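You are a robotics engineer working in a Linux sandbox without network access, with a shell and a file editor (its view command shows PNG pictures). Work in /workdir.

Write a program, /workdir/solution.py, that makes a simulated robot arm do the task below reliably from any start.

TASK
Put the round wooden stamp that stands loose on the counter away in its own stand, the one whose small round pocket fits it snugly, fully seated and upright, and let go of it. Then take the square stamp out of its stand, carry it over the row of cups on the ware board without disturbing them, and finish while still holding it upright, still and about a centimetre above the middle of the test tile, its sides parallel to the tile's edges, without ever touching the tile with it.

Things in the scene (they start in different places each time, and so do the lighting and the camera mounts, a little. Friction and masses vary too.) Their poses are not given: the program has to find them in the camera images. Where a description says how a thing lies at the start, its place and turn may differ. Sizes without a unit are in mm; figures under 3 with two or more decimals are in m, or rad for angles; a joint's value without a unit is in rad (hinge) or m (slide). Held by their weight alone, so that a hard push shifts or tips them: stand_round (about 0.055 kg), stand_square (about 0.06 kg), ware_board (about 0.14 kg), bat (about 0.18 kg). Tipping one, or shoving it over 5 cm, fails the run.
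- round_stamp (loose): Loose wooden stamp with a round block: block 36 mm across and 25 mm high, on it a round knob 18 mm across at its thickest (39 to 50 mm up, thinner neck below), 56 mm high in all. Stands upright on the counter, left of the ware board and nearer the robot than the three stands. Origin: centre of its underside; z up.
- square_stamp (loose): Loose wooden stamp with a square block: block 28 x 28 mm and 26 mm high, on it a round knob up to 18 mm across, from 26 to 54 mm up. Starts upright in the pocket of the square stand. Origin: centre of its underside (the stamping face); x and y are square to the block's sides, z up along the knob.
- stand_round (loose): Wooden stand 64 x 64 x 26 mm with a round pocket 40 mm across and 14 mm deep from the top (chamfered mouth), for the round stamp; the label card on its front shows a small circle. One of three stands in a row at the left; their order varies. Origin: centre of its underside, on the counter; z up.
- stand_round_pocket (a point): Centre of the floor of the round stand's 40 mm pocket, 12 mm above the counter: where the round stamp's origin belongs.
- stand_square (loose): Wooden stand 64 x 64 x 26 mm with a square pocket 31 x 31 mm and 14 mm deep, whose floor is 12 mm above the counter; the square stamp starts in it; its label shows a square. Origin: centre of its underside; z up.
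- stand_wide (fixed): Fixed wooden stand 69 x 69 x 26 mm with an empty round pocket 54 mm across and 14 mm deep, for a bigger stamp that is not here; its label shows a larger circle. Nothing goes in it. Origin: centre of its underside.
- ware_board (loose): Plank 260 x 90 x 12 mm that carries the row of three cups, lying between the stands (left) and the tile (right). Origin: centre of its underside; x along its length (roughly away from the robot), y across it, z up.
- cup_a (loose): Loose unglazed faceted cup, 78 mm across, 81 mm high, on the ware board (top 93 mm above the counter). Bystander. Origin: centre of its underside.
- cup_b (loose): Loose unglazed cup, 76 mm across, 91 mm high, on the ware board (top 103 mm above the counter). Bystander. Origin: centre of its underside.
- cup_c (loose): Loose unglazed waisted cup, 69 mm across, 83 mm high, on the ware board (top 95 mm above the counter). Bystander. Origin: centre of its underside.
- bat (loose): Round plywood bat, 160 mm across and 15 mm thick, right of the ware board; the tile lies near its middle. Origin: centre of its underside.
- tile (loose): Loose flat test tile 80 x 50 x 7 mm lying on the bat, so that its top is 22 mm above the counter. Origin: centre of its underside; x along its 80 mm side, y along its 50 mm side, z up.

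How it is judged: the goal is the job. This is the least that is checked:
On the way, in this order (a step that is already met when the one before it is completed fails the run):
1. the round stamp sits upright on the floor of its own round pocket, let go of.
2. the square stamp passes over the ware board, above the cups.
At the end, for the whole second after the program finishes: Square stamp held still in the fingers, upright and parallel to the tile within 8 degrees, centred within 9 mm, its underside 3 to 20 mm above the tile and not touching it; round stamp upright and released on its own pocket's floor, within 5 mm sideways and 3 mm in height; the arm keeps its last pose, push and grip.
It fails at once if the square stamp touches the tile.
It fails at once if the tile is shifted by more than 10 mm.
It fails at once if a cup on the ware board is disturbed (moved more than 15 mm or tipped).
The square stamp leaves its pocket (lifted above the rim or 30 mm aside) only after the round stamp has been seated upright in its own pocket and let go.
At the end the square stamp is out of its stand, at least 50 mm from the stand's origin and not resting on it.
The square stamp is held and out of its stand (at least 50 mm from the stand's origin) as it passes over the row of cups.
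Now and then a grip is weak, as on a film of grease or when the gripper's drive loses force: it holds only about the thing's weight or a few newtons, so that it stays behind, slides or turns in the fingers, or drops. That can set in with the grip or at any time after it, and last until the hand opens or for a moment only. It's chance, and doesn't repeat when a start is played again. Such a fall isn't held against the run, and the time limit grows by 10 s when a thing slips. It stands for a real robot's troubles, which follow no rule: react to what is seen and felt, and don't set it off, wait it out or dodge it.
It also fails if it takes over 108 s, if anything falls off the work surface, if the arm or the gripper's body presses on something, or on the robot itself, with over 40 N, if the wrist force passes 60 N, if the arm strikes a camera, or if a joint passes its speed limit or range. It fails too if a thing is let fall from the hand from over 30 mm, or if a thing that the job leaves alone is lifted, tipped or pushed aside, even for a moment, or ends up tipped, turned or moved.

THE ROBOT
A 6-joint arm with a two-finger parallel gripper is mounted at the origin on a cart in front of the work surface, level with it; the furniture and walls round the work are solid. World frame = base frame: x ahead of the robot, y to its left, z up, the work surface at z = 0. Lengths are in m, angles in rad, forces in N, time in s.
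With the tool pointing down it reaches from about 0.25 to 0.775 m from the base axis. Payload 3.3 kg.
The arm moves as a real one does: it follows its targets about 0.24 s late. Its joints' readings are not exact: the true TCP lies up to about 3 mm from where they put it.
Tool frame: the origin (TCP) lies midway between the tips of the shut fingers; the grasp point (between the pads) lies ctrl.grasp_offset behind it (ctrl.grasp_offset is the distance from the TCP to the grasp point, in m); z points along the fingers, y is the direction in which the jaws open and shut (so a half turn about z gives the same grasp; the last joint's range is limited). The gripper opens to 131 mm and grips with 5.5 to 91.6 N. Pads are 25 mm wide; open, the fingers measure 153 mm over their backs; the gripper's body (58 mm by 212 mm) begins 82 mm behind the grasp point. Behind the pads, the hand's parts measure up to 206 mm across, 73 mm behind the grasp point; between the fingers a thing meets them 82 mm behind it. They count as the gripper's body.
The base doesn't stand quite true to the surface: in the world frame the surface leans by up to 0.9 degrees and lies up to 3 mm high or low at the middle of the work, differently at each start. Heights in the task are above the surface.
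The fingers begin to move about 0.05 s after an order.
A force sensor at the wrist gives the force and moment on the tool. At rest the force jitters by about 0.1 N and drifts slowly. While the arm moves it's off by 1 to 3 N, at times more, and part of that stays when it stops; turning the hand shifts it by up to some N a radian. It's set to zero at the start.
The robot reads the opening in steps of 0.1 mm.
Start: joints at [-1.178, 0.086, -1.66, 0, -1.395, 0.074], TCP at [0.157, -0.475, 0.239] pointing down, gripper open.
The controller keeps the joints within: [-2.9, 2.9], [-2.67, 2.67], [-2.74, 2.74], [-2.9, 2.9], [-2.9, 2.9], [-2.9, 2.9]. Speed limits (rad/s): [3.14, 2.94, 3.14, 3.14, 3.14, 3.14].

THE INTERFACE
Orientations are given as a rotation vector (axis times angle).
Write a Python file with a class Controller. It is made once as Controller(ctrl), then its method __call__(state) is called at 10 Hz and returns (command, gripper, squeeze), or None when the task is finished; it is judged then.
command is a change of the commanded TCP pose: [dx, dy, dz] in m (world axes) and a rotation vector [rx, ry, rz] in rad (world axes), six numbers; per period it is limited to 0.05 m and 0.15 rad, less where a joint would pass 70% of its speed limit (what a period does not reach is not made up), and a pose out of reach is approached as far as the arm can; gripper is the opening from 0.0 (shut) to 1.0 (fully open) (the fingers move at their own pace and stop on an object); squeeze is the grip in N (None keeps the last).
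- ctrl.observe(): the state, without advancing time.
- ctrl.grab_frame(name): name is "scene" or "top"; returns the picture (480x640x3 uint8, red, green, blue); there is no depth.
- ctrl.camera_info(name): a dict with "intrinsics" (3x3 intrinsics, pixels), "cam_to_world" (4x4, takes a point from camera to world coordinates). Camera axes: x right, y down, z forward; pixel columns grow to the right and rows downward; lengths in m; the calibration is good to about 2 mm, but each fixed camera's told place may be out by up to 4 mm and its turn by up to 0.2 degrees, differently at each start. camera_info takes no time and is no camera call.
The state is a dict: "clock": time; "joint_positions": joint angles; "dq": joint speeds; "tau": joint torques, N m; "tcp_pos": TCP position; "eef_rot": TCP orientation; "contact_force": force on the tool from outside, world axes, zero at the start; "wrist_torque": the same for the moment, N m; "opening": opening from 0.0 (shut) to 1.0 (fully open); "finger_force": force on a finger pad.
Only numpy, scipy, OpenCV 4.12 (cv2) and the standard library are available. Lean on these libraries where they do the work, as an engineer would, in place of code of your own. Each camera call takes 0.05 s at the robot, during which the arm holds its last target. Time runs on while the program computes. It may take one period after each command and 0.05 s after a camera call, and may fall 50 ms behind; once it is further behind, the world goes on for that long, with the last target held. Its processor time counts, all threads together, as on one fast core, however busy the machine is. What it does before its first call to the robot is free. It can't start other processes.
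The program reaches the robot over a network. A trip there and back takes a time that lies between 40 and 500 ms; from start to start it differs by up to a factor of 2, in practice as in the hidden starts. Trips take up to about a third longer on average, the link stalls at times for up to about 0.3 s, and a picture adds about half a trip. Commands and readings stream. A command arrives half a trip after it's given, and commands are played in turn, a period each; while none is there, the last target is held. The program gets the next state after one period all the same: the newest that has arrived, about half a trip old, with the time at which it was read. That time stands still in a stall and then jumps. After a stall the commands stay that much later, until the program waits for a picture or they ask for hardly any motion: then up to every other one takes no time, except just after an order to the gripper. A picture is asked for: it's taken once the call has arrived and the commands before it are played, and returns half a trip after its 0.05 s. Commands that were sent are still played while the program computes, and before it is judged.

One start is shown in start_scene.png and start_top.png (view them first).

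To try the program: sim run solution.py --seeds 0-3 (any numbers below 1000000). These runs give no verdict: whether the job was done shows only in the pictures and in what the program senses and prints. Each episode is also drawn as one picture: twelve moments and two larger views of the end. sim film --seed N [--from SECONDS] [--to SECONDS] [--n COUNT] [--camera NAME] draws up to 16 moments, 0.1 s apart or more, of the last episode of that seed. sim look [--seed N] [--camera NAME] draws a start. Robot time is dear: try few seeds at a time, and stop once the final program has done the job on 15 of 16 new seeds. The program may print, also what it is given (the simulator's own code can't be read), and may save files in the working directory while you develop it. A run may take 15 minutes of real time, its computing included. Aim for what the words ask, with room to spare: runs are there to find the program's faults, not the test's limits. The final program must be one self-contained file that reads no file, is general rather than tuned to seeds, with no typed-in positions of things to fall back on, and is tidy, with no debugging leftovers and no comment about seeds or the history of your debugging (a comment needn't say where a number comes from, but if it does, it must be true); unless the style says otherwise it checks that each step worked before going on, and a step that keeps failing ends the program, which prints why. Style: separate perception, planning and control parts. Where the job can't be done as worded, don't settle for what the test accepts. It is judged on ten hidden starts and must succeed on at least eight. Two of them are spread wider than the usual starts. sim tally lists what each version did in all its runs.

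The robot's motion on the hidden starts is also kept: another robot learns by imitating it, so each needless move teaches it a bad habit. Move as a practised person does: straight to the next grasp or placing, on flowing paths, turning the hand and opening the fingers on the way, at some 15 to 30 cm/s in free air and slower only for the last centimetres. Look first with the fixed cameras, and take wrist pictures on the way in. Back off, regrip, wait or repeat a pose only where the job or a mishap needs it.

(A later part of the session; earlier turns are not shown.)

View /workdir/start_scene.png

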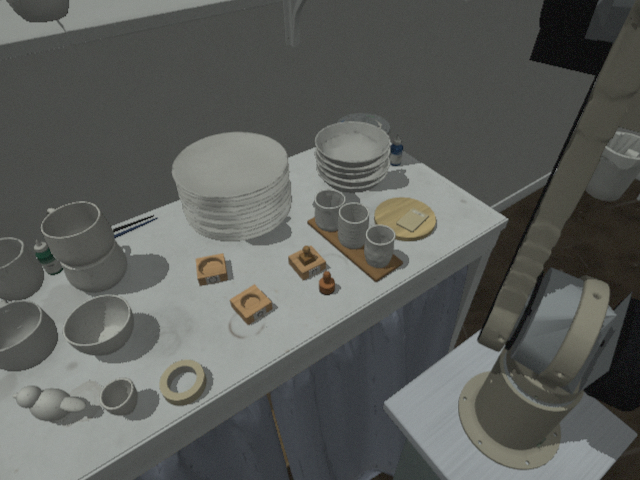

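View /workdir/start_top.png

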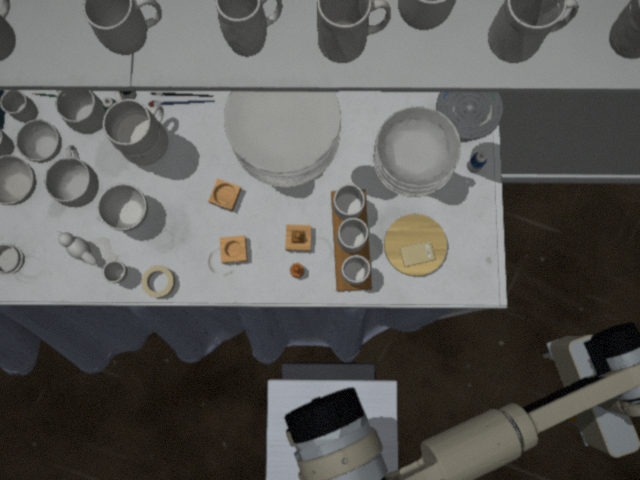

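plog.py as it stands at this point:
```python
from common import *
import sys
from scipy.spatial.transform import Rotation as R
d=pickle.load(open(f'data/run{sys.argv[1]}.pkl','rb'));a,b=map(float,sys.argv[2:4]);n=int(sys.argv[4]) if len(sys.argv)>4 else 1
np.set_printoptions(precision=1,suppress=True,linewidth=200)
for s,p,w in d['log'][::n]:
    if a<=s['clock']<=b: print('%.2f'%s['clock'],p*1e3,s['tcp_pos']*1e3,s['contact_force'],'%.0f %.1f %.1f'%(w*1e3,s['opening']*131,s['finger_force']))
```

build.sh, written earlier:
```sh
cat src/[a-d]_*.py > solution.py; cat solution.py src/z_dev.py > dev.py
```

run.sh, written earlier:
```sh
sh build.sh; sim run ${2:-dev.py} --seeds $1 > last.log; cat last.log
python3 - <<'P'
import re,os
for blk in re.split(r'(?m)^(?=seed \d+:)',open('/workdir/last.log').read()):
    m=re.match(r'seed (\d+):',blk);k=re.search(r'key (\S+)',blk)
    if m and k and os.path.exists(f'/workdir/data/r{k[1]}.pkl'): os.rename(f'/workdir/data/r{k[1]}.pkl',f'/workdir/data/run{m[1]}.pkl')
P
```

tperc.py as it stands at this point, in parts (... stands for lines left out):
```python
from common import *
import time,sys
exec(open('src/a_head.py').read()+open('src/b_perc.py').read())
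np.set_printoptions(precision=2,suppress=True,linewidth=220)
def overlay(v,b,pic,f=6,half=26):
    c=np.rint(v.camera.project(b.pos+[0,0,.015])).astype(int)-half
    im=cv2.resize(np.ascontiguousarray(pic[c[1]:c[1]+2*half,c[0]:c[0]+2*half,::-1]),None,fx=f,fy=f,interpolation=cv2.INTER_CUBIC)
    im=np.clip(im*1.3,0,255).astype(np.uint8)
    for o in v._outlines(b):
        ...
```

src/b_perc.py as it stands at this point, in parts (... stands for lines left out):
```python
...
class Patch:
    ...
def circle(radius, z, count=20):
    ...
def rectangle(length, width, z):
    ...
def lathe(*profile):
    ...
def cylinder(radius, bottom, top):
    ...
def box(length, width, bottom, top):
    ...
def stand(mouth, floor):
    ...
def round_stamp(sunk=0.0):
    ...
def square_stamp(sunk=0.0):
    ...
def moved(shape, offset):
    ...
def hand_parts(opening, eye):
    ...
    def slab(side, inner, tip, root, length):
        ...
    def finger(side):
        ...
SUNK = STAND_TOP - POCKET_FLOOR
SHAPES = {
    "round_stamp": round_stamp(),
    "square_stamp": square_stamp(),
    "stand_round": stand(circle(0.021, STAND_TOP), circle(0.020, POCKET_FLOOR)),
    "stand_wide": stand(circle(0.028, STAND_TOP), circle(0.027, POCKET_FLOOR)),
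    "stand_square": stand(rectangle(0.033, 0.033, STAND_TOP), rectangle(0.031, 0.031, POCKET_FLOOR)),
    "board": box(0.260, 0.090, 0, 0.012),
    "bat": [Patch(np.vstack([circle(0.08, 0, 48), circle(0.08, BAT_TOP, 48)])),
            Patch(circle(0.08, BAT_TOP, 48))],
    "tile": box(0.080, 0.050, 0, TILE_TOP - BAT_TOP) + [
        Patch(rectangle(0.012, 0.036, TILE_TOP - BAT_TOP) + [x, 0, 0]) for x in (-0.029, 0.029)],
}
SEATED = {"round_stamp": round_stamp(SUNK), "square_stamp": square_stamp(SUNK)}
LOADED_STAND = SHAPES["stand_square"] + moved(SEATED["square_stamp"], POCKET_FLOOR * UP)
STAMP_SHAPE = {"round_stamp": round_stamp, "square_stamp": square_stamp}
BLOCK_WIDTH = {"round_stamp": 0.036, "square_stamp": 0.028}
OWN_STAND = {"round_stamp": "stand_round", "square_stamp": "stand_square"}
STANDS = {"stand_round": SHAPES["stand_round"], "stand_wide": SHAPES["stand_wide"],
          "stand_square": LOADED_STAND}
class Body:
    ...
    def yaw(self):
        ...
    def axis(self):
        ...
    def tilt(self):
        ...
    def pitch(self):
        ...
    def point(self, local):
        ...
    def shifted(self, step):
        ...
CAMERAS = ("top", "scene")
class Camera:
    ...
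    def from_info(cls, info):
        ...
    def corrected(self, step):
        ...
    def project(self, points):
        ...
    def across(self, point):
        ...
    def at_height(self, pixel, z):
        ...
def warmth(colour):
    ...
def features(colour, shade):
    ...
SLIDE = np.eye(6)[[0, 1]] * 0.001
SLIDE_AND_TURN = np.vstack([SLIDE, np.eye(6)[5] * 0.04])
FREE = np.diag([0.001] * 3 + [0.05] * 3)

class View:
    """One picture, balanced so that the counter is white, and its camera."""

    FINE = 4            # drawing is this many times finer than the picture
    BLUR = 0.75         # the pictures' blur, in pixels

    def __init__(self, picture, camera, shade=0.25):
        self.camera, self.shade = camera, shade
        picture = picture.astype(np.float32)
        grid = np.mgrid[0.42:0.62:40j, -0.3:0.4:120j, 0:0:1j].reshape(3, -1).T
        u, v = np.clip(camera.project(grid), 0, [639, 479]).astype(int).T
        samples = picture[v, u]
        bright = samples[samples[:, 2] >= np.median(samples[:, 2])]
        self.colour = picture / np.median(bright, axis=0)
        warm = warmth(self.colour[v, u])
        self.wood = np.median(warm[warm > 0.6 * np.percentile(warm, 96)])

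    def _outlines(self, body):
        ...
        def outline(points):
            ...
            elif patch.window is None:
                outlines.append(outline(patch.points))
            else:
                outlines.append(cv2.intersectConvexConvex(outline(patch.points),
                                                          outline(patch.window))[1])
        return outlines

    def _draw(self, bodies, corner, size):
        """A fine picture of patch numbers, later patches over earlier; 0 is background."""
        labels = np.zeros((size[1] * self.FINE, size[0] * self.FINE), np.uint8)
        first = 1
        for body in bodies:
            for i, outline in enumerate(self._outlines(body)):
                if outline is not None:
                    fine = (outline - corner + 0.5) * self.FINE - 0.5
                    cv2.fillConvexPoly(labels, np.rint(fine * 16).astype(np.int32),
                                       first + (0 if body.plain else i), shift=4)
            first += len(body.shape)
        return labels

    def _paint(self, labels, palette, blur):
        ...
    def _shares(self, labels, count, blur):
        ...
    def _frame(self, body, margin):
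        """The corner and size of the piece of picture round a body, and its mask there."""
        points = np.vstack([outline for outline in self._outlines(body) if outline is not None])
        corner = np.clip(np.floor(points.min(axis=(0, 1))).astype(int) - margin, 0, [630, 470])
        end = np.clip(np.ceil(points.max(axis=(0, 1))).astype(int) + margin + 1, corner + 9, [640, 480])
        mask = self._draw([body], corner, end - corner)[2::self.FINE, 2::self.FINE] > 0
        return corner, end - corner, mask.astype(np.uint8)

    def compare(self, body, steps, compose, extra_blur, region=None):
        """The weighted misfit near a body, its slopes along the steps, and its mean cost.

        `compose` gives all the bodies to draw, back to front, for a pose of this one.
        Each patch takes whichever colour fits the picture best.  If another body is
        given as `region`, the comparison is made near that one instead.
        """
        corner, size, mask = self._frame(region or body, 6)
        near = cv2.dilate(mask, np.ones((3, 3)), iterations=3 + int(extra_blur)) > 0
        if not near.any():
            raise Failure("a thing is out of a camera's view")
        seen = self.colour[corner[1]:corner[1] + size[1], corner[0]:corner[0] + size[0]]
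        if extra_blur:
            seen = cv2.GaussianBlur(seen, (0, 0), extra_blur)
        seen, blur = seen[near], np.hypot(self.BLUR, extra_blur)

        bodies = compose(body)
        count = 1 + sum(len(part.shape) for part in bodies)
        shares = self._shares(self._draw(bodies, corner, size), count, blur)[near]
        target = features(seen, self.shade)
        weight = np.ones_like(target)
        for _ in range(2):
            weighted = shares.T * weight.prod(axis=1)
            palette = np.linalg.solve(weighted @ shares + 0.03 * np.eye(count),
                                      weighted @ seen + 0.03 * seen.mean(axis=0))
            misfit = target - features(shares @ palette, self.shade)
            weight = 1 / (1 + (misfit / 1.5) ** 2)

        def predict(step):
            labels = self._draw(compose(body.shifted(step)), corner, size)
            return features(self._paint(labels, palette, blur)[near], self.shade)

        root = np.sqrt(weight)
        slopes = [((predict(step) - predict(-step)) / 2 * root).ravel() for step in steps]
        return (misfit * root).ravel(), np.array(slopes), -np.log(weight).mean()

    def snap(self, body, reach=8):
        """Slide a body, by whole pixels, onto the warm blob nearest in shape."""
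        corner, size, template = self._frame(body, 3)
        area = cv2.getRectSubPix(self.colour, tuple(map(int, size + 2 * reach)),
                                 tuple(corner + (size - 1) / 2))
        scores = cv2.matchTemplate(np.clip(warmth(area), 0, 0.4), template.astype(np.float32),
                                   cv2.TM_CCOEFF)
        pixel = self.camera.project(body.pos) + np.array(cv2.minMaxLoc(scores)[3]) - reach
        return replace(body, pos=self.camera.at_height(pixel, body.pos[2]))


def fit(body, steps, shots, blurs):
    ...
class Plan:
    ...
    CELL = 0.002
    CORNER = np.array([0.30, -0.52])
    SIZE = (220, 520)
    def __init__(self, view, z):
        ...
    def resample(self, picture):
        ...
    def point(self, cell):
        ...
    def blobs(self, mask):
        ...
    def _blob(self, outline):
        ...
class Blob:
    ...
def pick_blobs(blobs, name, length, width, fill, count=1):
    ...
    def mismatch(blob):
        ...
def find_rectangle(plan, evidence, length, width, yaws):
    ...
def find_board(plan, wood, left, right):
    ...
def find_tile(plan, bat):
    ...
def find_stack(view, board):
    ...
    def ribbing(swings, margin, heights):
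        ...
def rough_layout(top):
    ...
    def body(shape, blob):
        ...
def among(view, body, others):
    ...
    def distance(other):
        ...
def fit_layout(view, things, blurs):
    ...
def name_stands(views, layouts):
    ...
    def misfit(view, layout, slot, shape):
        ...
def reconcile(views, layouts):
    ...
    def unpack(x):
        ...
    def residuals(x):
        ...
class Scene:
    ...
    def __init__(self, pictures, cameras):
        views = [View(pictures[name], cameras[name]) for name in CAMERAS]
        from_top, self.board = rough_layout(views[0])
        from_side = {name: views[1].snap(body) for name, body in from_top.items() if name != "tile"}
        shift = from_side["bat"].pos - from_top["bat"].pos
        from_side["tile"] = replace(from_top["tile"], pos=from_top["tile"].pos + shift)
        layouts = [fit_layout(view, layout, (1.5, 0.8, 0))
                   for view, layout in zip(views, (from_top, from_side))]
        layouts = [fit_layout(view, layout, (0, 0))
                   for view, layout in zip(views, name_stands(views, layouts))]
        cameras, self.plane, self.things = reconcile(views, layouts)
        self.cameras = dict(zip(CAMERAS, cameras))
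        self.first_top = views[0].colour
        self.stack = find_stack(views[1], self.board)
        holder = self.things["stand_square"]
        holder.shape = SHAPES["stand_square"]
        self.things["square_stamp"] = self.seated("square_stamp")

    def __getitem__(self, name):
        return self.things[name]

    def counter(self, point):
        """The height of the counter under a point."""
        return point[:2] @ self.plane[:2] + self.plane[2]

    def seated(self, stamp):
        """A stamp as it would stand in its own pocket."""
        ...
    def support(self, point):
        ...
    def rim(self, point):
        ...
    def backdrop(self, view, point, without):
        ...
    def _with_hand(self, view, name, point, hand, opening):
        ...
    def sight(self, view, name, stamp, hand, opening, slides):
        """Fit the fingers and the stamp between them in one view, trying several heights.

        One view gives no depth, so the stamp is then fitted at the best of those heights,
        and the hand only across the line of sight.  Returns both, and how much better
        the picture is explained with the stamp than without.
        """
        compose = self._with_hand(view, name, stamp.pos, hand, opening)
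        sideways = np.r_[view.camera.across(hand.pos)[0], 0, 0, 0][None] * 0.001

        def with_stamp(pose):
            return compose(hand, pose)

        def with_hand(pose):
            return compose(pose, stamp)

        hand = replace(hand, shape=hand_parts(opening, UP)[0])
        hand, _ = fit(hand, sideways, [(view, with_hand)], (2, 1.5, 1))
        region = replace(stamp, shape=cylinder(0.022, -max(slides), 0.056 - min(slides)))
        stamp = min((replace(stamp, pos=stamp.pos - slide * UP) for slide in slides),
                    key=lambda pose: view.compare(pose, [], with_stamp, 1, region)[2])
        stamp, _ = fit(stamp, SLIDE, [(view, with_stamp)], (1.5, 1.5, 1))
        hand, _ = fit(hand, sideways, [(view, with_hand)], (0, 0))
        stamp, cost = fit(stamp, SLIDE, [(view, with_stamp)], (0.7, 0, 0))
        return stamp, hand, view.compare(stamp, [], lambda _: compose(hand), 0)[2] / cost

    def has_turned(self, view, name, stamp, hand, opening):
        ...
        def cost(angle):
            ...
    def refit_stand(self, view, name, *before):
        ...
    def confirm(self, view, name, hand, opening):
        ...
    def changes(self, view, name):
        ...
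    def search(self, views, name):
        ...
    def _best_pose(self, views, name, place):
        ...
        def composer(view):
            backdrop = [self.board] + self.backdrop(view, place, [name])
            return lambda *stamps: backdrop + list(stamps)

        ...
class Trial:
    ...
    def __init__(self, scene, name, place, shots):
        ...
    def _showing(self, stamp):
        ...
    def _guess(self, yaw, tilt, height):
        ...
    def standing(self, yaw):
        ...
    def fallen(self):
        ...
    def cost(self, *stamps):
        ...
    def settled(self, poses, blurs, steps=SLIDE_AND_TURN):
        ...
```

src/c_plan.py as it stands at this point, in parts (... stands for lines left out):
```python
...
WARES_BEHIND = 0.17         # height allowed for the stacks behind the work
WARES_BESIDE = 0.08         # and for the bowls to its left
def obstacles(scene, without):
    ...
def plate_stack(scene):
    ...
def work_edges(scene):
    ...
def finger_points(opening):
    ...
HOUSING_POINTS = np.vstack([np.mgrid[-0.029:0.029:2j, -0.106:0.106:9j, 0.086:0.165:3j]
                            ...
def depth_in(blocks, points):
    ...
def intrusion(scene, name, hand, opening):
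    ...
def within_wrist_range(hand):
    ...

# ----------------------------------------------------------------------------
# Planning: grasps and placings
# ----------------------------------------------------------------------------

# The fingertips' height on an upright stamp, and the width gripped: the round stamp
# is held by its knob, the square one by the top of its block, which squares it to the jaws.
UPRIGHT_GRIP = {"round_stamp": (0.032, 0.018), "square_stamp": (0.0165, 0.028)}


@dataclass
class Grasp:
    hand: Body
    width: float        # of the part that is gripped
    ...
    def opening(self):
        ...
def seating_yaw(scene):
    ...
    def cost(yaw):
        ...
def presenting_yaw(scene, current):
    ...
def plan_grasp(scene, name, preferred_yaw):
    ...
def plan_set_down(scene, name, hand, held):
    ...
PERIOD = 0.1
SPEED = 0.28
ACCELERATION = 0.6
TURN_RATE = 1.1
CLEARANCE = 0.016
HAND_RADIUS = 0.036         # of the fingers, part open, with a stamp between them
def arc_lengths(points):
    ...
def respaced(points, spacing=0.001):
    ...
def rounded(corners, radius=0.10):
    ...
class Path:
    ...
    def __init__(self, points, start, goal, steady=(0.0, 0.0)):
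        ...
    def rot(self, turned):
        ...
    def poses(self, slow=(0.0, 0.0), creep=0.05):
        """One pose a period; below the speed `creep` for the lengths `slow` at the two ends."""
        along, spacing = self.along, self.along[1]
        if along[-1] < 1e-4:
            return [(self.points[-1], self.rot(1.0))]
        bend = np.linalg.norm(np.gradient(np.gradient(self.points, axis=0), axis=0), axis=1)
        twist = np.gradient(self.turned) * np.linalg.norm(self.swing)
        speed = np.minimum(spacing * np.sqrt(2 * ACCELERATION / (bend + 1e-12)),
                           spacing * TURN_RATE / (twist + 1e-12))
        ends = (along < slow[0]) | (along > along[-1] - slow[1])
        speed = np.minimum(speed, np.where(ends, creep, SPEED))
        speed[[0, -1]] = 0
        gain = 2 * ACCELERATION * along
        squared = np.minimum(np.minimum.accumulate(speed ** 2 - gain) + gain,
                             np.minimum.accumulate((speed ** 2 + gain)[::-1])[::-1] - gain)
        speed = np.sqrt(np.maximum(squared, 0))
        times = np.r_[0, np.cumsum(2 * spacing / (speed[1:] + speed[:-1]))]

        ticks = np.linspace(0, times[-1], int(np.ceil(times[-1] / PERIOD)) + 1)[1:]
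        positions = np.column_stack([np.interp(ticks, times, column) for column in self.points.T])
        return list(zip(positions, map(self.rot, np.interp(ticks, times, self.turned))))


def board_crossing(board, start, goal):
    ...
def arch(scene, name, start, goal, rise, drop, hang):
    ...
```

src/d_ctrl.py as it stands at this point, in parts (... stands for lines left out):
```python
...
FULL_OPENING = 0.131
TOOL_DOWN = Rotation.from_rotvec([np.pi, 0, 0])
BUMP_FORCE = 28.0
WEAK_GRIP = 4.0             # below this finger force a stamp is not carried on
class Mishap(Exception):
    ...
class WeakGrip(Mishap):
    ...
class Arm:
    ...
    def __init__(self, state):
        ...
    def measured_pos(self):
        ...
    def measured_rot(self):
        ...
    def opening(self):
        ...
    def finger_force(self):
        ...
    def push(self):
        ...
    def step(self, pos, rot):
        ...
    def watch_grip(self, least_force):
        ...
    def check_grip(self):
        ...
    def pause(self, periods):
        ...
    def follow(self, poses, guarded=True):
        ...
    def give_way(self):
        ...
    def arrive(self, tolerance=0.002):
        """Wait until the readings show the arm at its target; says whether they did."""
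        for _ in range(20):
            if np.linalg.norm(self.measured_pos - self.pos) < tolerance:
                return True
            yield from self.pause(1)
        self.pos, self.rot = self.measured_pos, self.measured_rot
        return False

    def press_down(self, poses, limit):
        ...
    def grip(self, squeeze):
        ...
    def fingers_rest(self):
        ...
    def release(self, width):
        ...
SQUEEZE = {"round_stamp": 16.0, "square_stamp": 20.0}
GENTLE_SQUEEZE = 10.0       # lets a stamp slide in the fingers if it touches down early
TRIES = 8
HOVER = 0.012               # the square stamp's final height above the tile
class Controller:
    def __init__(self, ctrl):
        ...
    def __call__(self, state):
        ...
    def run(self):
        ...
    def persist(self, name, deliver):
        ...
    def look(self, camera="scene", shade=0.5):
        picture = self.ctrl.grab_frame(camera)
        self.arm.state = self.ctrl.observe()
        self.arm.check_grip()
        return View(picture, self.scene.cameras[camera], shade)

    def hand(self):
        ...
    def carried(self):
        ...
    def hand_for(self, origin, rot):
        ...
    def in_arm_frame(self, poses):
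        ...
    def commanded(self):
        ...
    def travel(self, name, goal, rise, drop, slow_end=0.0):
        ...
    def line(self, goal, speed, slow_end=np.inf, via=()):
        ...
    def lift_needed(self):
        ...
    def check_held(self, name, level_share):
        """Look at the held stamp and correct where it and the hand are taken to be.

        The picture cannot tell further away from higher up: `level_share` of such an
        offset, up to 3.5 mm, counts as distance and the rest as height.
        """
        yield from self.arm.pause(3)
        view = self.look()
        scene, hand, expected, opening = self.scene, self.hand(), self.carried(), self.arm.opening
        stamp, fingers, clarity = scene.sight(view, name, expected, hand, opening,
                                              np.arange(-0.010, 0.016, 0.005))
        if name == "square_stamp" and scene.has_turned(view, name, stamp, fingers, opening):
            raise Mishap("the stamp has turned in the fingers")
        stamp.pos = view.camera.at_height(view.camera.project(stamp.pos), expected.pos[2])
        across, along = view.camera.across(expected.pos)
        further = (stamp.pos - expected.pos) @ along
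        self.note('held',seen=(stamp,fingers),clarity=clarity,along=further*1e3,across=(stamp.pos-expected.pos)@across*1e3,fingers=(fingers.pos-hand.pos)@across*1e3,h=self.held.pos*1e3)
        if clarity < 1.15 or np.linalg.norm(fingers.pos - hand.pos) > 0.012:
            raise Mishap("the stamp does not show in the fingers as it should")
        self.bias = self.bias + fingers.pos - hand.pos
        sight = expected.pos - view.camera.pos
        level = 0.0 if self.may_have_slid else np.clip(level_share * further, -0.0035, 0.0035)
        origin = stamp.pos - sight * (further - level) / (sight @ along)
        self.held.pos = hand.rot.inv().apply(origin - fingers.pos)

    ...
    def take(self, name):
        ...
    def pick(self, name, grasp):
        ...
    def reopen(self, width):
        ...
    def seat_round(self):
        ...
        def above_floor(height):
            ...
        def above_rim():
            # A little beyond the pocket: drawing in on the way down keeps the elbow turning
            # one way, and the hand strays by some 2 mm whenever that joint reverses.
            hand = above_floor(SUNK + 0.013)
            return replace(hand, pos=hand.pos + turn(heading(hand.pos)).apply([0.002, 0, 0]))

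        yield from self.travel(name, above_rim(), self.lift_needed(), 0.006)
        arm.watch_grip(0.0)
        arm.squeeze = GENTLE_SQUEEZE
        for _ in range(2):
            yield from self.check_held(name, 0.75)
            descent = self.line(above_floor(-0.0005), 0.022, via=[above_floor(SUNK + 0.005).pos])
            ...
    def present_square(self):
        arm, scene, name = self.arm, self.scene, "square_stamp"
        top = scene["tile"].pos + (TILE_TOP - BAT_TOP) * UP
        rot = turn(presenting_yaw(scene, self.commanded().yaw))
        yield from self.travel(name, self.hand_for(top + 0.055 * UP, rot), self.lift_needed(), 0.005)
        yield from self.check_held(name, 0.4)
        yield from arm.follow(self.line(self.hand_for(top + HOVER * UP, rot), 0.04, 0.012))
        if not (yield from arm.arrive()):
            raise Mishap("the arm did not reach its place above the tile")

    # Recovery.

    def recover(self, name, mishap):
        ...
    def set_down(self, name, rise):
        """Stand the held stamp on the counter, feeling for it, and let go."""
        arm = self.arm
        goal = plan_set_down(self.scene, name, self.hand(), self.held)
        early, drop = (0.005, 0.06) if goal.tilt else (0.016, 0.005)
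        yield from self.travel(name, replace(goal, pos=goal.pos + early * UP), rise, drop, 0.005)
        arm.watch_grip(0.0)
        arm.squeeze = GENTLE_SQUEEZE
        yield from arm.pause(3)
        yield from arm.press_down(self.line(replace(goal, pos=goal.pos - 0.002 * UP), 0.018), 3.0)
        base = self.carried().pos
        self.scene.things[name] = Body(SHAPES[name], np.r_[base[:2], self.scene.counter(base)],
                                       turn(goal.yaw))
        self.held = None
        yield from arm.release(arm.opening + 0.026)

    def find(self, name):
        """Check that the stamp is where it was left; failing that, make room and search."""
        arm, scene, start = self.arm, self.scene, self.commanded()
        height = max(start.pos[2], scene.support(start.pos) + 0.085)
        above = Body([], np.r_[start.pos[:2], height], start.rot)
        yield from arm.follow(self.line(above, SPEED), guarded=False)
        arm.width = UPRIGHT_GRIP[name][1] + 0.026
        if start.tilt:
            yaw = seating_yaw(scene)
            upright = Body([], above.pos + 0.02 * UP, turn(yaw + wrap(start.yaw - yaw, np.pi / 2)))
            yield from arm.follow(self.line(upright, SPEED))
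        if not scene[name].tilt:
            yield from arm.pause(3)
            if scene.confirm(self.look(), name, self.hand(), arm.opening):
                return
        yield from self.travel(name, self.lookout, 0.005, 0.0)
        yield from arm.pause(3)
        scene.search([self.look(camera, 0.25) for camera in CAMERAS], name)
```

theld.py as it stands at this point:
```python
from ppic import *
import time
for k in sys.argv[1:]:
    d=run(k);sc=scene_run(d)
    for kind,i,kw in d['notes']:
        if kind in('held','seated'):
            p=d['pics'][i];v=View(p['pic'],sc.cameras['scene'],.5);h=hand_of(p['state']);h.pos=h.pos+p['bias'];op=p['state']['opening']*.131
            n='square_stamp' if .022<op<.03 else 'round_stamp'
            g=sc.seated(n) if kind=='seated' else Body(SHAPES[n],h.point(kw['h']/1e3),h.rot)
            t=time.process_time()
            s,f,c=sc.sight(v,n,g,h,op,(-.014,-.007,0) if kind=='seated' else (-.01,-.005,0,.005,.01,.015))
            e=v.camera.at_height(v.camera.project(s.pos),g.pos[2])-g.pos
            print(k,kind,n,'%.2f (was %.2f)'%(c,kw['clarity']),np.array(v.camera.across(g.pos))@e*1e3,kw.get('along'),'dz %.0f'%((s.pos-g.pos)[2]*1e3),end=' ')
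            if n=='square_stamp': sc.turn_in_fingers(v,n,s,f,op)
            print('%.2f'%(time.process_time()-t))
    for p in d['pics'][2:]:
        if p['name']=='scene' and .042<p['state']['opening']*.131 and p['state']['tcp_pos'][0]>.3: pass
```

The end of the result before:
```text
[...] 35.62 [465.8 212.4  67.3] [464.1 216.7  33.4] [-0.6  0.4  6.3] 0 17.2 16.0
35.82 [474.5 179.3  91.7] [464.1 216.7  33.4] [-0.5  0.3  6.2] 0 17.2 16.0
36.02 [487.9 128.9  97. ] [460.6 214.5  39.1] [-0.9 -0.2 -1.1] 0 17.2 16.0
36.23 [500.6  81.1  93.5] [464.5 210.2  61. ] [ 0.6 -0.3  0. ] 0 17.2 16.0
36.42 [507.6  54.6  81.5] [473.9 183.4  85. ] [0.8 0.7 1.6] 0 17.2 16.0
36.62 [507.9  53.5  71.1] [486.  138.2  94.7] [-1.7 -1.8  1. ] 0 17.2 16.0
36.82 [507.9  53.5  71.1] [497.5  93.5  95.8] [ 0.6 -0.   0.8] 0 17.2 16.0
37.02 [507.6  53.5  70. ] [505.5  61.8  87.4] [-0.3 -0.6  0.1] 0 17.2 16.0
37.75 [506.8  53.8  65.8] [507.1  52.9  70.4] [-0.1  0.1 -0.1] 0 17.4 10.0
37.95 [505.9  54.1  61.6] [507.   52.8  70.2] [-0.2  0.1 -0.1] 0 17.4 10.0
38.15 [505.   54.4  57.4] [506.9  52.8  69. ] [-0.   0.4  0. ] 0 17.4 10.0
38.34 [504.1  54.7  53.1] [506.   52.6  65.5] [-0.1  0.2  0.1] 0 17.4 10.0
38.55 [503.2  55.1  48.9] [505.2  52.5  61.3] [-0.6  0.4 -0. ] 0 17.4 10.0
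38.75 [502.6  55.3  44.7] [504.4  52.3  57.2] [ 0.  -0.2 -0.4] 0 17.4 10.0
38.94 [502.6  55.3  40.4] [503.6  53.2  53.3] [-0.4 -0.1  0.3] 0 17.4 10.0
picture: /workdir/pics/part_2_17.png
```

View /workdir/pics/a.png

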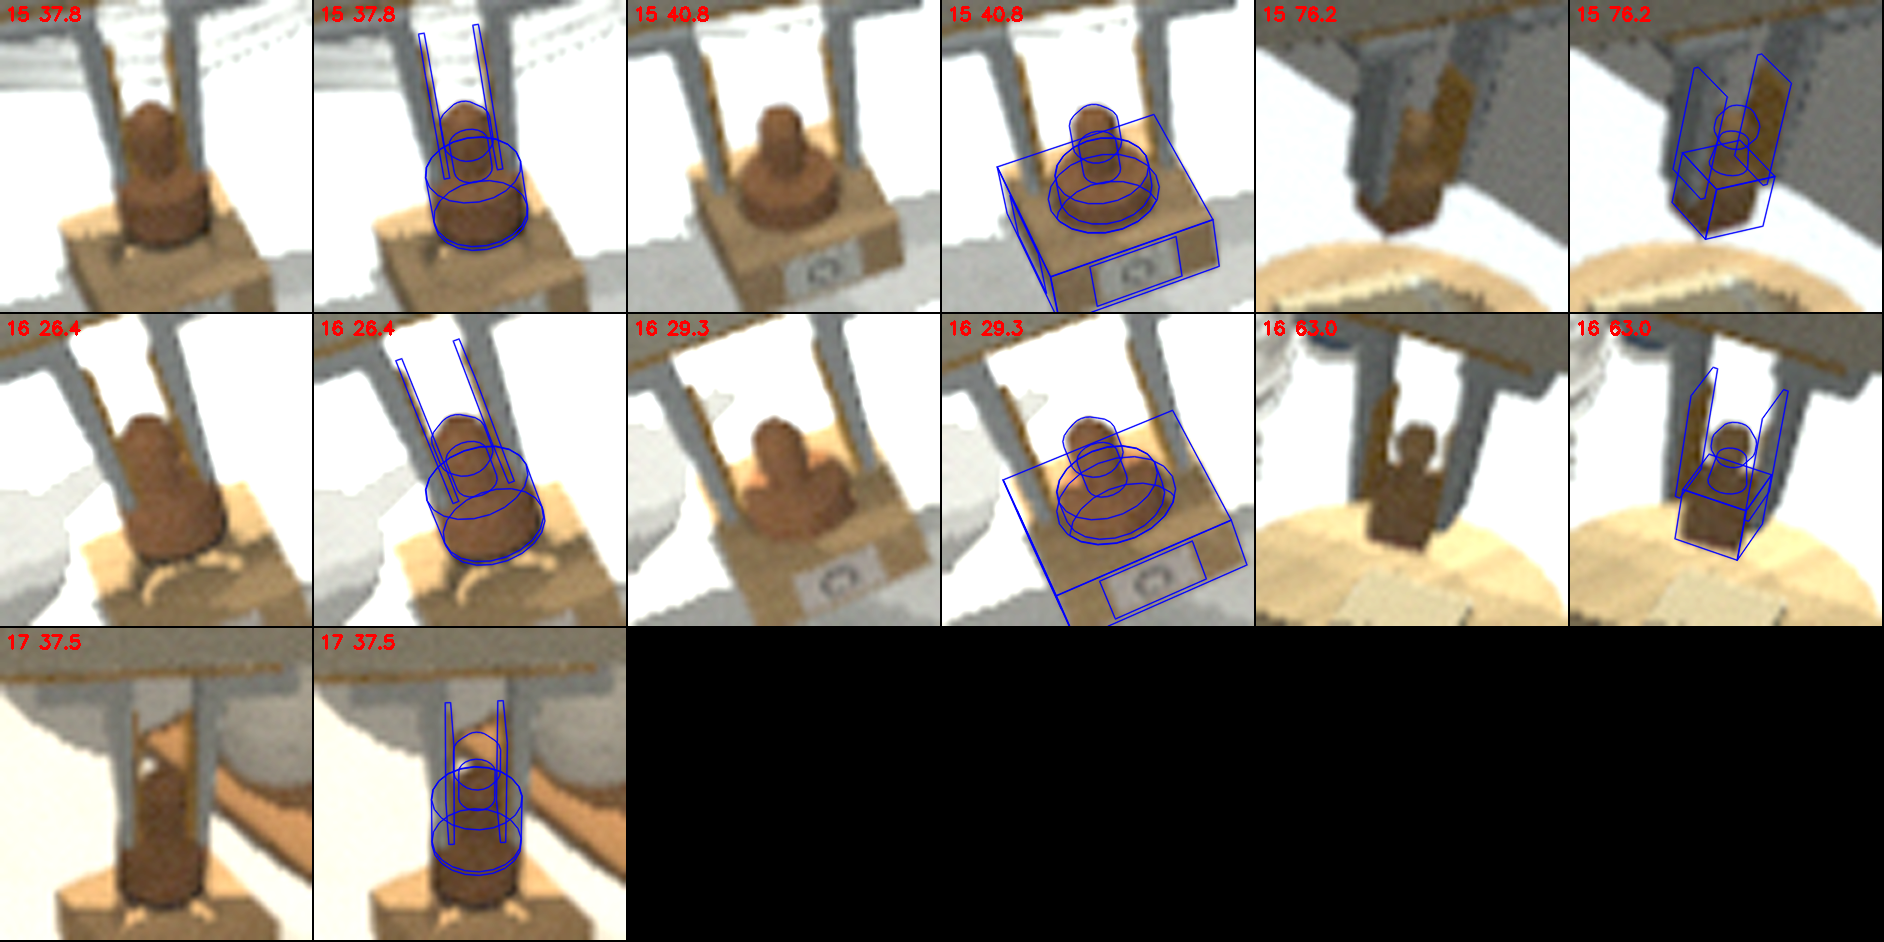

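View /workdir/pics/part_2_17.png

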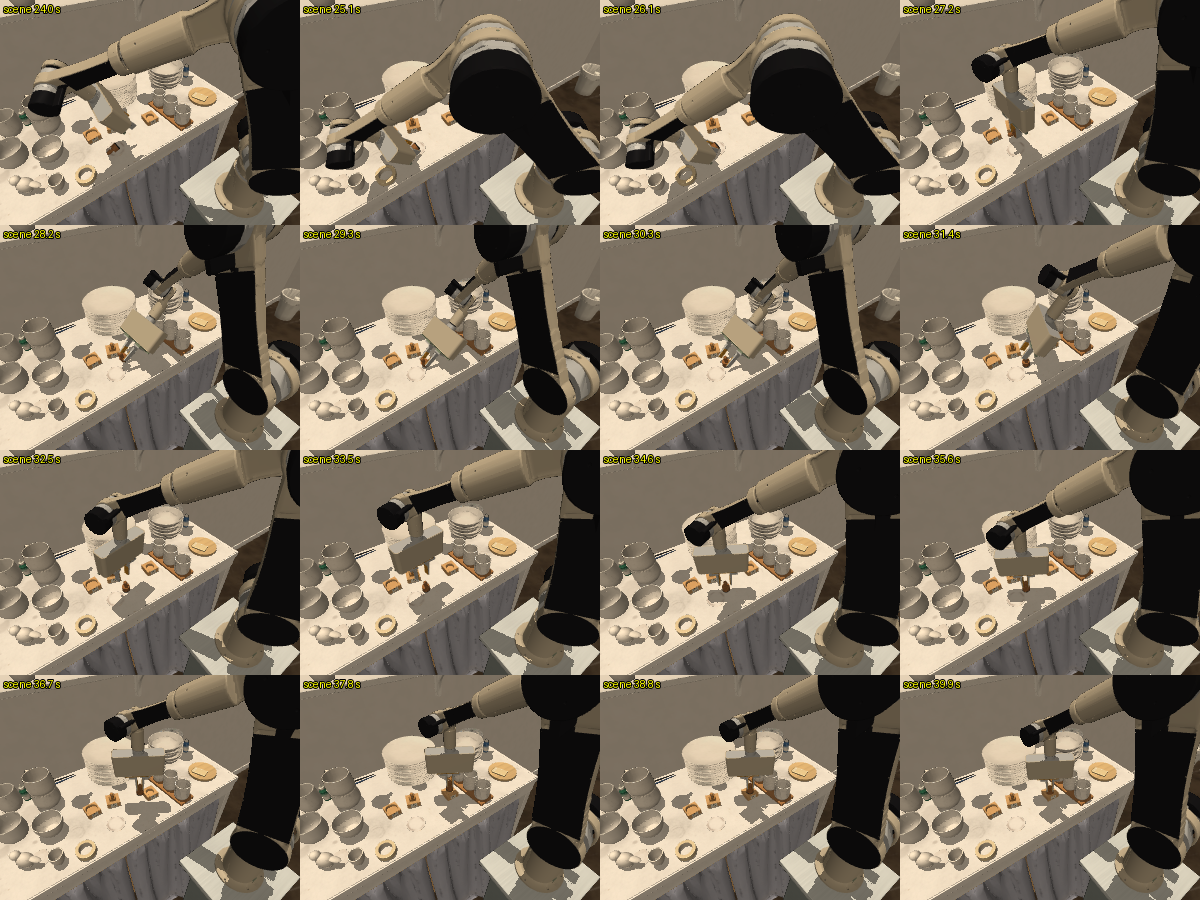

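```bash
cd /workdir; python3 - <<'E'
s=open('src/b_perc.py').read()
s=s.replace('''picture, camera, shade=0.25):
        self.camera, self.shade = camera, shade''','''picture, camera, shade=0.25, canvas=None):
        """`shade` is the usual misfit in log brightness; `canvas` marks background that is wood."""
        self.camera, self.shade = camera, shade
        self.canvas = np.zeros(picture.shape[:2], np.uint8) if canvas is None else canvas''')
s=s.replace('''    def _draw(self, bodies, corner, size):
        """A fine picture of patch numbers, later patches over earlier; 0 is background."""
        labels = np.zeros((size[1] * self.FINE, size[0] * self.FINE), np.uint8)
        first = 1
''','''    def _draw(self, bodies, corner, size):
        """A fine picture of patch numbers, later patches over earlier; 0 and 1 are background."""
        labels = cv2.resize(self.canvas[corner[1]:corner[1] + size[1], corner[0]:corner[0] + size[0]],
                            None, fx=self.FINE, fy=self.FINE, interpolation=cv2.INTER_NEAREST)
        first = 2
''').replace("[2::self.FINE, 2::self.FINE] > 0","[2::self.FINE, 2::self.FINE] > 1").replace("count = 1 + sum(len","count = 2 + sum(len")
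s=s.replace('''    def snap(self''','''    def mark_wood(self, body):
        """Mark the wood that shows on or near a body as a background of its own."""
        corner, size, mask = self._frame(body, 8)
        window = np.s_[corner[1]:corner[1] + size[1], corner[0]:corner[0] + size[0]]
        wood = warmth(self.colour[window]) > 0.5 * self.wood
        self.canvas[window] = wood & (cv2.dilate(mask, np.ones((11, 11))) > 0)

    def snap(self''')
s=s.replace('''        self.first_top = views[0].colour
''','''        self.first_top = views[0].colour
        for view in views:
            view.mark_wood(self.board)
        self.canvases = {name: view.canvas for name, view in zip(CAMERAS, views)}
''')
s=s.replace("backdrop = [self.board] + self.backdrop(view, place, [name])","backdrop = self.backdrop(view, place, [name])")
s=s.replace('''    def counter(self''','''    def view(self, picture, camera, shade):
        return View(picture, self.cameras[camera], shade, self.canvases[camera])

    def counter(self''')
s=s.replace('''        stamp = min((replace(stamp, pos=stamp.pos - slide * UP) for slide in slides),
                    key=lambda pose: view.compare(pose, [], with_stamp, 1, region)[2])
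        stamp, _ = fit(stamp, SLIDE, [(view, with_stamp)], (1.5, 1.5, 1))
''','''        stamp = min((replace(stamp, pos=stamp.pos - slide * UP) for slide in slides),
                    key=lambda pose: view.compare(pose, [], with_stamp, 1, region)[2])
        stamp, _ = fit(stamp, SLIDE, [(view, with_stamp)], (1.2, 1))
''').replace('''        hand = replace(hand, shape=hand_parts(opening, UP)[0])
        hand, _ = fit(hand, sideways, [(view, with_hand)], (2, 1.5, 1))
''','''        told = hand.pos
        hand, _ = fit(replace(hand, shape=hand_parts(opening, UP)[0]), sideways,
                      [(view, with_hand)], (2, 1.5, 1))
        if not stamp.shape is SEATED[name]:
            stamp = replace(stamp, pos=stamp.pos + hand.pos - told)
''')
open('src/b_perc.py','w').write(s)

s=open('src/c_plan.py').read()
s=s.replace('"round_stamp": (0.032,','"round_stamp": (0.0335,').replace("np.linalg.norm(self.swing)","np.linalg.norm(self.swing * [1, 1.6])")
open('src/c_plan.py','w').write(s)

s=open('src/d_ctrl.py').read()
s=s.replace("View(picture, self.scene.cameras[camera], shade)","self.scene.view(picture, camera, shade)")
s=s.replace('''        stamp, fingers, clarity = scene.sight(view, name, expected, hand, opening,
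                                              np.arange(-0.010, 0.016, 0.005))''','''        slides = np.arange(-0.010 if self.may_have_slid else 0.0, 0.012, 0.005)
        stamp, fingers, clarity = scene.sight(view, name, expected, hand, opening, slides)''')
s=s.replace('''        if clarity < 1.15 or np''','''        too_high = further > (0.015 if self.may_have_slid else 0.009)
        if clarity < 1.15 or too_high or np''')
s=s.replace("above_floor(SUNK + 0.013)","above_floor(SUNK + 0.011)").replace("0.022, via=[above_floor(SUNK + 0.005)","0.017, via=[above_floor(SUNK + 0.004)")
s=s.replace('''            if np.linalg.norm(self.measured_pos - self.pos) < tolerance:
                return True''','''            if (np.linalg.norm(self.measured_pos - self.pos) < tolerance and
                    (self.measured_rot * self.rot.inv()).magnitude() < 0.02):
                return True''')
s=s.replace('''            yield from arm.pause(3)
            if scene.confirm''','''            yield from arm.arrive(0.003)
            if scene.confirm''').replace('''0.005, 0.0)
        yield from arm.pause(3)''','''0.005, 0.0)
        yield from arm.arrive(0.003)''')
s=s.replace('''            yaw = seating_yaw(scene)
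            upright = Body([], above.pos + 0.02 * UP, turn(yaw + wrap(start.yaw - yaw, np.pi / 2)))
            yield from arm.follow(self.line(upright, SPEED))''','''            yaw = seating_yaw(scene)
            if name == "square_stamp":
                yaw += wrap(start.yaw - yaw, np.pi / 2)
            yield from arm.follow(self.line(Body([], above.pos + 0.02 * UP, turn(yaw)), SPEED))''')
s=s.replace('''place above the tile")
''','''place above the tile")
        if arm.opening > BLOCK_WIDTH[name] + 0.0005:
            raise Mishap("the stamp sits askew in the fingers")
''')
open('src/d_ctrl.py','w').write(s)
s=open('theld.py').read().replace("View(p['pic'],sc.cameras['scene'],.5)","sc.view(p['pic'],'scene',.5)").replace("sc.turn_in_fingers(v,n,s,f,op)","print(sc.has_turned(v,n,s,f,op),end=' ')")
open('theld.py','w').write(s)
E
sh build.sh; OMP_NUM_THREADS=1 python3 theld.py 7 9 10 11 12 13 14 15 16 17
```

```text
7 held round_stamp 4.71 (was 4.81) [-1.53  3.08] 3.233082911217369 dz 5 0.19
7 seated round_stamp 3.19 (was 3.16) [0.83 1.2 ] None dz 0 0.18
7 held square_stamp 3.73 (was 3.76) [0.05 3.23] 3.1588506785681405 dz 5 False 0.35
9 held round_stamp 6.14 (was 6.06) [-0.43  8.03] 8.040588601352443 dz 5 0.22
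9 seated round_stamp 3.47 (was 3.43) [-0.27 -0.32] None dz 0 0.20
9 held square_stamp 3.37 (was 3.31) [-1.74 -0.46] -0.08676050544471568 dz 0 False 0.34
10 held round_stamp 4.21 (was 4.13) [-1.37  0.86] 0.7766151426653477 dz 0 0.15
10 seated round_stamp 3.01 (was 3.16) [1.09 1.6 ] None dz 0 0.12
10 held square_stamp 6.32 (was 6.44) [-1.84  4.63] 4.566158401470513 dz 5 False 0.36
11 held round_stamp 3.04 (was 3.04) [-5.5  -0.72] -0.6270739742384381 dz -0 0.26
11 seated round_stamp 2.84 (was 2.67) [0.75 1.41] None dz 0 0.24
11 held square_stamp 3.80 (was 3.79) [-3.31 -1.23] -1.0988998189289312 dz 0 False 0.38
12 held round_stamp 3.31 (was 3.33) [-2.58  0.51] 0.4662407347256245 dz 0 0.16
12 seated round_stamp 3.41 (was 3.16) [1.72 1.12] None dz 0 0.13
12 held square_stamp 3.47 (was 3.47) [ 0.38 -1.55] -1.7685107759176646 dz 0 False 0.34
13 held round_stamp 3.81 (was 3.79) [-1.02  2.11] 2.0866899007341257 dz 0 0.17
13 seated round_stamp 3.12 (was 3.15) [0.58 0.03] None dz 0 0.15
13 held square_stamp 3.71 (was 3.68) [-0.53  3.84] 3.798273016912474 dz 0 False 0.37
14 held round_stamp 1.83 (was 1.80) [-0.94  2.1 ] 1.9263884402252076 dz 0 0.24
14 seated round_stamp 1.34 (was 1.32) [ 0.37 -0.02] None dz 0 0.19
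14 held square_stamp 5.33 (was 5.34) [ 2.37 -5.06] -5.042219834355875 dz -5 True 0.31
15 held round_stamp 4.26 (was 4.25) [-4.67 -0.43] -0.12179315809433676 dz -0 0.19
15 seated round_stamp 3.52 (was 3.46) [-0.32  1.13] None dz 0 0.24
15 held square_stamp 2.80 (was 1.96) [ 1.14 -3.06] -1.7284653665765792 dz 0 False 0.39
16 held round_stamp 3.86 (was 3.90) [-2.73  3.3 ] 3.6325159274001195 dz 5 0.17
16 seated round_stamp 2.74 (was 2.73) [ 1.21 -0.62] None dz 0 0.14
16 held square_stamp 2.94 (was 2.93) [-0.21 -2.1 ] -1.8898863222172595 dz 0 False 0.35
17 held round_stamp 3.24 (was 1.83) [0.32 2.08] 21.086538227983947 dz -0 0.16
```

```bash
cd /workdir; python3 plog.py 16 59 61 2; cat > src/x_meas.py <<'E'


_Job=Controller
class Controller(_Job):
    """Development only: measures the final pose by setting the stamp on the bat."""
    def run(self):
        yield from super().run()
        arm,sc=self.arm,self.scene; tile=sc['tile']
        yield from arm.pause(8)
        z0=arm.measured_pos.copy()
        side=np.sign(tile.rot.inv().apply(sc['bat'].pos-tile.pos)[1])
        off=tile.rot.apply([0,side*.050,0]); c=self.commanded(); arm.held_width=None
        yield from arm.follow(self.line(replace(c,pos=c.pos+off),.1))
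        yield from arm.follow(self.line(replace(c,pos=c.pos+off-.010*UP),.03))
        yield from arm.pause(8); f0=arm.push
        for i in range(60):
            yield from arm.step(arm.pos-.0004*UP,arm.rot)
            if arm.push-f0>2: break
        z1=arm.measured_pos.copy(); yield from arm.give_way(); self.held=None
        yield from arm.release(.05); yield from arm.pause(4)
        yield from self.travel('square_stamp',self.lookout,.05,0); yield from arm.pause(4)
        V=[self.look(n,.25) for n in CAMERAS]
        g=Body(SHAPES['square_stamp'],tile.pos+off,c.rot)
        b,_=fit(g,SLIDE_AND_TURN,[(v,lambda p:[sc['bat'],tile,p]) for v in V],(2,2,1,1,0,0,0))
        print('MEASURED gap %.1f'%((z0[2]-z1[2]+sc.plane[:2]@off[:2]-.007)*1e3),'xy',(b.pos-tile.pos-(z1-z0))[:2]*1e3,'yaw %.1f'%np.degrees(wrap(b.yaw-tile.yaw,np.pi/2)))
        sc.refit_stand(V[1],'stand_round',sc['round_stamp']); was=sc['stand_square'].pos.copy(); sc.refit_stand(V[0],'stand_square'); print('square stand moved',(sc['stand_square'].pos-was)*1e3)
E
echo 'cat solution.py src/x_meas.py src/z_dev.py > meas.py' >> build.sh; sh run.sh 17-21 meas.py
```

```text
59.09 [425.4 260.   16.4] [425.6 260.   18.4] [0.2 0.8 0. ] 0 51.3 0.0
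59.28 [425.4 260.   16.4] [425.7 260.1  17.7] [-0.5  0.4  5.2] 0 28.6 19.2
59.48 [425.4 260.   24.2] [425.9 260.2  17.7] [-0.5 -0.   5.2] 0 28.6 19.2
59.69 [425.4 260.   39.7] [425.9 260.2  17.7] [-0.4  0.   5.2] 0 28.6 19.2
59.88 [425.7 257.8  77.5] [425.9 260.2  17.7] [-0.5  0.   5.2] 0 28.6 19.2
60.08 [428.7 237.2 123.1] [424.3 259.   19.1] [ 0.4  1.  -0.6] 0 28.6 19.2
60.28 [434.8 193.5 146.9] [423.3 258.3  34.5] [-0.5  0.9 -1.7] 0 28.6 19.2
60.48 [442.6 138.6 150.2] [425.5 257.   68.4] [ 0.4  2.3 -0.4] 0 28.6 19.2
60.69 [450.4  83.4 150.2] [429.2 240.4 112.1] [-0.1  0.9 -0.3] 0 28.6 19.2
60.89 [458.2  28.3 150.2] [437.3 203.8 142. ] [1.8 0.2 0.7] 0 28.6 19.2
seed 17: ran (32.23 s, 0.56 s of it while the program computed)
  peaks (forces smoothed over 0.04 s; joint_speed as a share of its limit): {'wrist_N': 18.15, 'joint_speed': 0.28}
  printed:
    key 0.2286
    5.7 grip {'firm': 1.0, 'w': 17.3, 'f': 16.0, 'F': [-0.67, 0.2, 7.08], 'err': [0.49, 0.01, 1.46]}
    8.2 held {'clarity': 3.18, 'along': 1.53, 'across': 1.05, 'fingers': 0.82, 'h': [-0.46, -0.0, -34.96]}
    10.3 pressed {'height': 0.67, 'F': [-0.38, -0.09, 0.07]}
    11.2 seated {'clarity': 1.91, 'miss': [-1.13, -0.66, 0.0], 'moved': [-1.0, 0.36, 0.0]}
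    14.0 grip {'firm': 1.0, 'w': 26.94, 'f': 19.96, 'F': [-0.82, -1.08, 4.78], 'err': [0.4, -0.16, 1.46]}
    17.8 held {'clarity': 3.54, 'along': 2.81, 'across': -1.84, 'fingers': 0.06, 'h': [-0.46, 0.0, -17.96]}
    Done: the round stamp is seated and the square stamp is held above the tile.
    MEASURED gap 14.2 xy [-1.96  2.53] yaw 3.2
    square stand moved [-1.16 -1.42  0.  ]
seed 18: ran (79.07 s, 5.38 s of it while the program computed)
  peaks (forces smoothed over 0.04 s; joint_speed as a share of its limit): {'wrist_N': 20.14, 'joint_speed': 0.29}
  printed:
    key 0.1862
    5.6 grip {'firm': 1.0, 'w': 17.3, 'f': 16.0, 'F': [-0.95, 0.06, 9.51], 'err': [0.63, 0.13, 2.01]}
    5.7 s, round_stamp: the grip went weak (3.7 N).
    7.5 grip {'firm': 1.0, 'w': 17.3, 'f': 16.0, 'F': [-0.11, -0.59, 0.32], 'err': [0.13, -0.18, 0.54]}
    9.6 held {'clarity': 2.78, 'along': -1.02, 'across': -2.55, 'fingers': -2.46, 'h': [-0.22, 0.0, -34.04]}
    11.9 pressed {'height': 0.41, 'F': [-0.13, -0.31, -0.42]}
    12.6 seated {'clarity': 2.92, 'miss': [-5.56, 2.12, 7.0], 'moved': [0.47, 0.36, 0.0]}
    12.6 s, round_stamp: the stamp is not seated.
    confirm 1.057786534826264 1.2818746468100823 [ 1.39 -0.21  0.  ] 9.88069344871624
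    search [(np.float64(2.26), array([0.52, 0.22, 0.01]), np.float64(0.0)), (np.float64(2.23), array([0.52, 0.22, 0.01]), np.float64(0.0))]
    26.4 grip {'firm': 1.0, 'w': 17.3, 'f': 16.0, 'F': [-0.33, -1.3, 5.09], 'err': [0.3, 0.1, 1.44]}
    27.9 held {'clarity': 3.25, 'along': 2.32, 'across': 1.06, 'fingers': 0.88, 'h': [-0.28, -0.0, -34.94]}
    28.0 WEAK 7.392465238299337
    30.2 pressed {'height': 0.45, 'F': [0.26, -0.75, 0.64]}
    31.0 seated {'clarity': 3.38, 'miss': [-6.0, 2.09, 7.0], 'moved': [-0.52, -0.46, 0.0]}
    31.0 s, round_stamp: the stamp is not seated.
    confirm 1.0436540301770838 1.2721617924064517 [-0.29 -0.87 -0.  ] 4.0686418805647095
    search [(np.float64(2.27), array([0.52, 0.21, 0.01]), np.float64(0.0)), (np.float64(2.26), array([0.52, 0.21, 0.01]), np.float64(0.0))]
    45.0 grip {'firm': 1.0, 'w': 17.3, 'f': 16.0, 'F': [-0.58, -0.98, 5.47], 'err': [0.43, -0.19, 1.56]}
    45.6 s, round_stamp: the grip went weak (3.1 N).
    46.7 held {'clarity': 3.93, 'along': 3.54, 'across': -0.13, 'fingers': -0.49, 'h': [-0.53, -0.0, -41.06]}
    49.0 pressed {'height': 2.74, 'F': [-1.83, -4.65, 17.55]}
    49.8 seated {'clarity': 3.18, 'miss': [-4.63, 1.83, 7.0], 'moved': [-0.19, -0.3, 0.0]}
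    49.8 s, round_stamp: the stamp is not seated.
    confirm 1.06839045254484 1.311140935042765 [ 1.56 -1.04 -0.  ] 48.850625970617266
    53.2 grip {'firm': 1.0, 'w': 17.3, 'f': 16.0, 'F': [-0.68, -1.17, 3.4], 'err': [0.32, -0.14, 1.21]}
    54.8 held {'clarity': 3.58, 'along': 2.12, 'across': 0.24, 'fingers': 0.03, 'h': [-0.4, -0.0, -34.71]}
    57.1 pressed {'height': 0.52, 'F': [-1.45, -1.14, 5.02]}
    57.9 seated {'clarity': 2.45, 'miss': [-1.28, 0.34, 0.0], 'moved': [0.04, -0.18, 0.0]}
    60.7 grip {'firm': 1.0, 'w': 26.94, 'f': 20.0, 'F': [-0.59, -1.4, 4.42], 'err': [0.44, -0.21, 1.67]}
    65.0 held {'clarity': 4.88, 'along': -5.62, 'across': 0.91, 'fingers': 0.85, 'h': [-0.45, 0.0, -18.17]}
    Done: the round stamp is seated and the square stamp is held above the tile.
    MEASURED gap 14.6 xy [-1.41  1.74] yaw 0.4
    square stand moved [-1.31 -0.03  0.  ]
seed 19: ran (34.99 s, 0.56 s of it while the program computed)
  peaks (forces smoothed over 0.04 s; joint_speed as a share of its limit): {'wrist_N': 29.72, 'joint_speed': 0.29}
  printed:
    key 0.2025
    6.3 grip {'firm': 1.0, 'w': 17.16, 'f': 16.0, 'F': [-1.09, -0.04, 6.99], 'err': [0.41, 0.04, 1.64]}
    8.7 held {'clarity': 3.11, 'along': -0.84, 'across': -0.6, 'fingers': -0.7, 'h': [-0.45, -0.0, -35.14]}
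    11.0 pressed {'height': 0.91, 'F': [-0.57, -0.13, -0.45]}
    12.1 seated {'clarity': 2.71, 'miss': [1.61, -0.15, 0.0], 'moved': [-0.13, -0.15, 0.0]}
    14.8 grip {'firm': 1.0, 'w': 26.94, 'f': 20.0, 'F': [-0.77, -1.18, 4.3], 'err': [0.37, -0.13, 1.45]}
    19.6 held {'clarity': 2.42, 'along': -0.09, 'across': 0.8, 'fingers': 0.92, 'h': [-0.36, 0.0, -17.95]}
    Done: the round stamp is seated and the square stamp is held above the tile.
    MEASURED gap 16.4 xy [-1.96  3.21] yaw -0.8
    square stand moved [-1.43 -0.45  0.  ]
seed 20: stopped at 50.19 s: the force at the wrist passed 60 N (50.19 s, 3.72 s of it while the program computed)
  peaks (forces smoothed over 0.04 s; joint_speed as a share of its limit): {'wrist_N': 60.56, 'joint_speed': 0.35}
  printed:
    key 0.2279
    6.0 grip {'firm': 1.0, 'w': 17.58, 'f': 16.0, 'F': [-0.77, 0.26, 5.74], 'err': [0.59, 0.03, 1.22]}
    8.5 held {'clarity': 2.68, 'along': 2.75, 'across': -5.98, 'fingers': -6.94, 'h': [-0.62, -0.0, -34.72]}
    10.6 pressed {'height': 10.02, 'F': [-3.48, -9.57, 21.12]}
    10.6 s, round_stamp: caught on the rim.
    12.0 held {'clarity': 1.61, 'along': -0.28, 'across': 0.44, 'fingers': 1.62, 'h': [1.44, 0.96, -33.99]}
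    14.3 pressed {'height': 4.09, 'F': [-1.01, -6.08, 13.43]}
    15.4 seated {'clarity': 1.41, 'miss': [2.56, 7.71, 0.0], 'moved': [-0.96, 1.28, 0.0]}
    15.4 s, round_stamp: the stamp is not seated.
    confirm 0.8196106014280287 1.0508051879301048 [-4.11 -0.37  0.  ] -8.660877579342987
    search [(np.float64(1.32), array([0.5 , 0.25, 0.04]), np.float64(98.42962262905664)), (np.float64(1.35), array([0.5 , 0.27, 0.02]), np.float64(32.74236858064822))]
    32.2 grip {'firm': 1.0, 'w': 34.88, 'f': 16.02, 'F': [-0.18, -2.11, 2.1], 'err': [0.22, 0.48, 1.45]}
    confirm 1.0249121083332633 4.951109409028442 [-2.02 -1.8   0.  ] 9.31812204666671
    42.0 grip {'firm': 1.0, 'w': 17.3, 'f': 16.0, 'F': [-1.19, -0.22, 5.34], 'err': [0.54, -0.01, 1.26]}
    44.3 held {'clarity': 2.53, 'along': 0.03, 'across': -1.56, 'fingers': -1.68, 'h': [-0.57, -0.0, -34.76]}
    46.1 pressed {'height': 12.22, 'F': [-5.1, 4.5, 20.76]}
    46.1 s, round_stamp: caught on the rim.
    47.6 held {'clarity': 2.56, 'along': 3.72, 'across': -0.02, 'fingers': 1.28, 'h': [-0.55, 0.12, -34.75]}
    49.9 pressed {'height': 8.78, 'F': [-7.87, 2.5, 28.68]}
    49.9 s, round_stamp: caught on the rim.
seed 21: ran (31.52 s, 0.57 s of it while the program computed)
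  peaks (forces smoothed over 0.04 s; joint_speed as a share of its limit): {'wrist_N': 19.31, 'joint_speed': 0.25}
  printed:
    key 0.2560
    5.9 grip {'firm': 1.0, 'w': 17.3, 'f': 16.0, 'F': [-1.15, 0.13, 6.62], 'err': [0.38, 0.06, 1.65]}
    8.3 held {'clarity': 4.38, 'along': 2.88, 'across': -1.08, 'fingers': -1.14, 'h': [-0.44, -0.0, -35.15]}
    10.7 pressed {'height': 0.35, 'F': [-0.27, -0.19, -0.39]}
    11.6 seated {'clarity': 2.7, 'miss': [0.12, 1.58, 0.0], 'moved': [0.08, -0.21, 0.0]}
    14.8 grip {'firm': 1.0, 'w': 26.94, 'f': 19.99, 'F': [-1.24, 0.62, 5.28], 'err': [0.32, -0.02, 1.41]}
    18.3 held {'clarity': 4.37, 'along': 2.05, 'across': 1.26, 'fingers': 1.92, 'h': [-0.34, 0.0, -17.91]}
    Done: the round stamp is seated and the square stamp is held above the tile.
    MEASURED gap 9.5 xy [-0.38  3.08] yaw 5.0
    square stand moved [-1.92 -0.17  0.  ]
seed 17 drawn, picture: /workdir/pics/film_44_17.png
seed 18 drawn, picture: /workdir/pics/film_44_18.png
seed 19 drawn, picture: /workdir/pics/film_44_19.png
seed 20 drawn, picture: /workdir/pics/film_44_20.png
seed 21 drawn, picture: /workdir/pics/film_44_21.png
5 run
```

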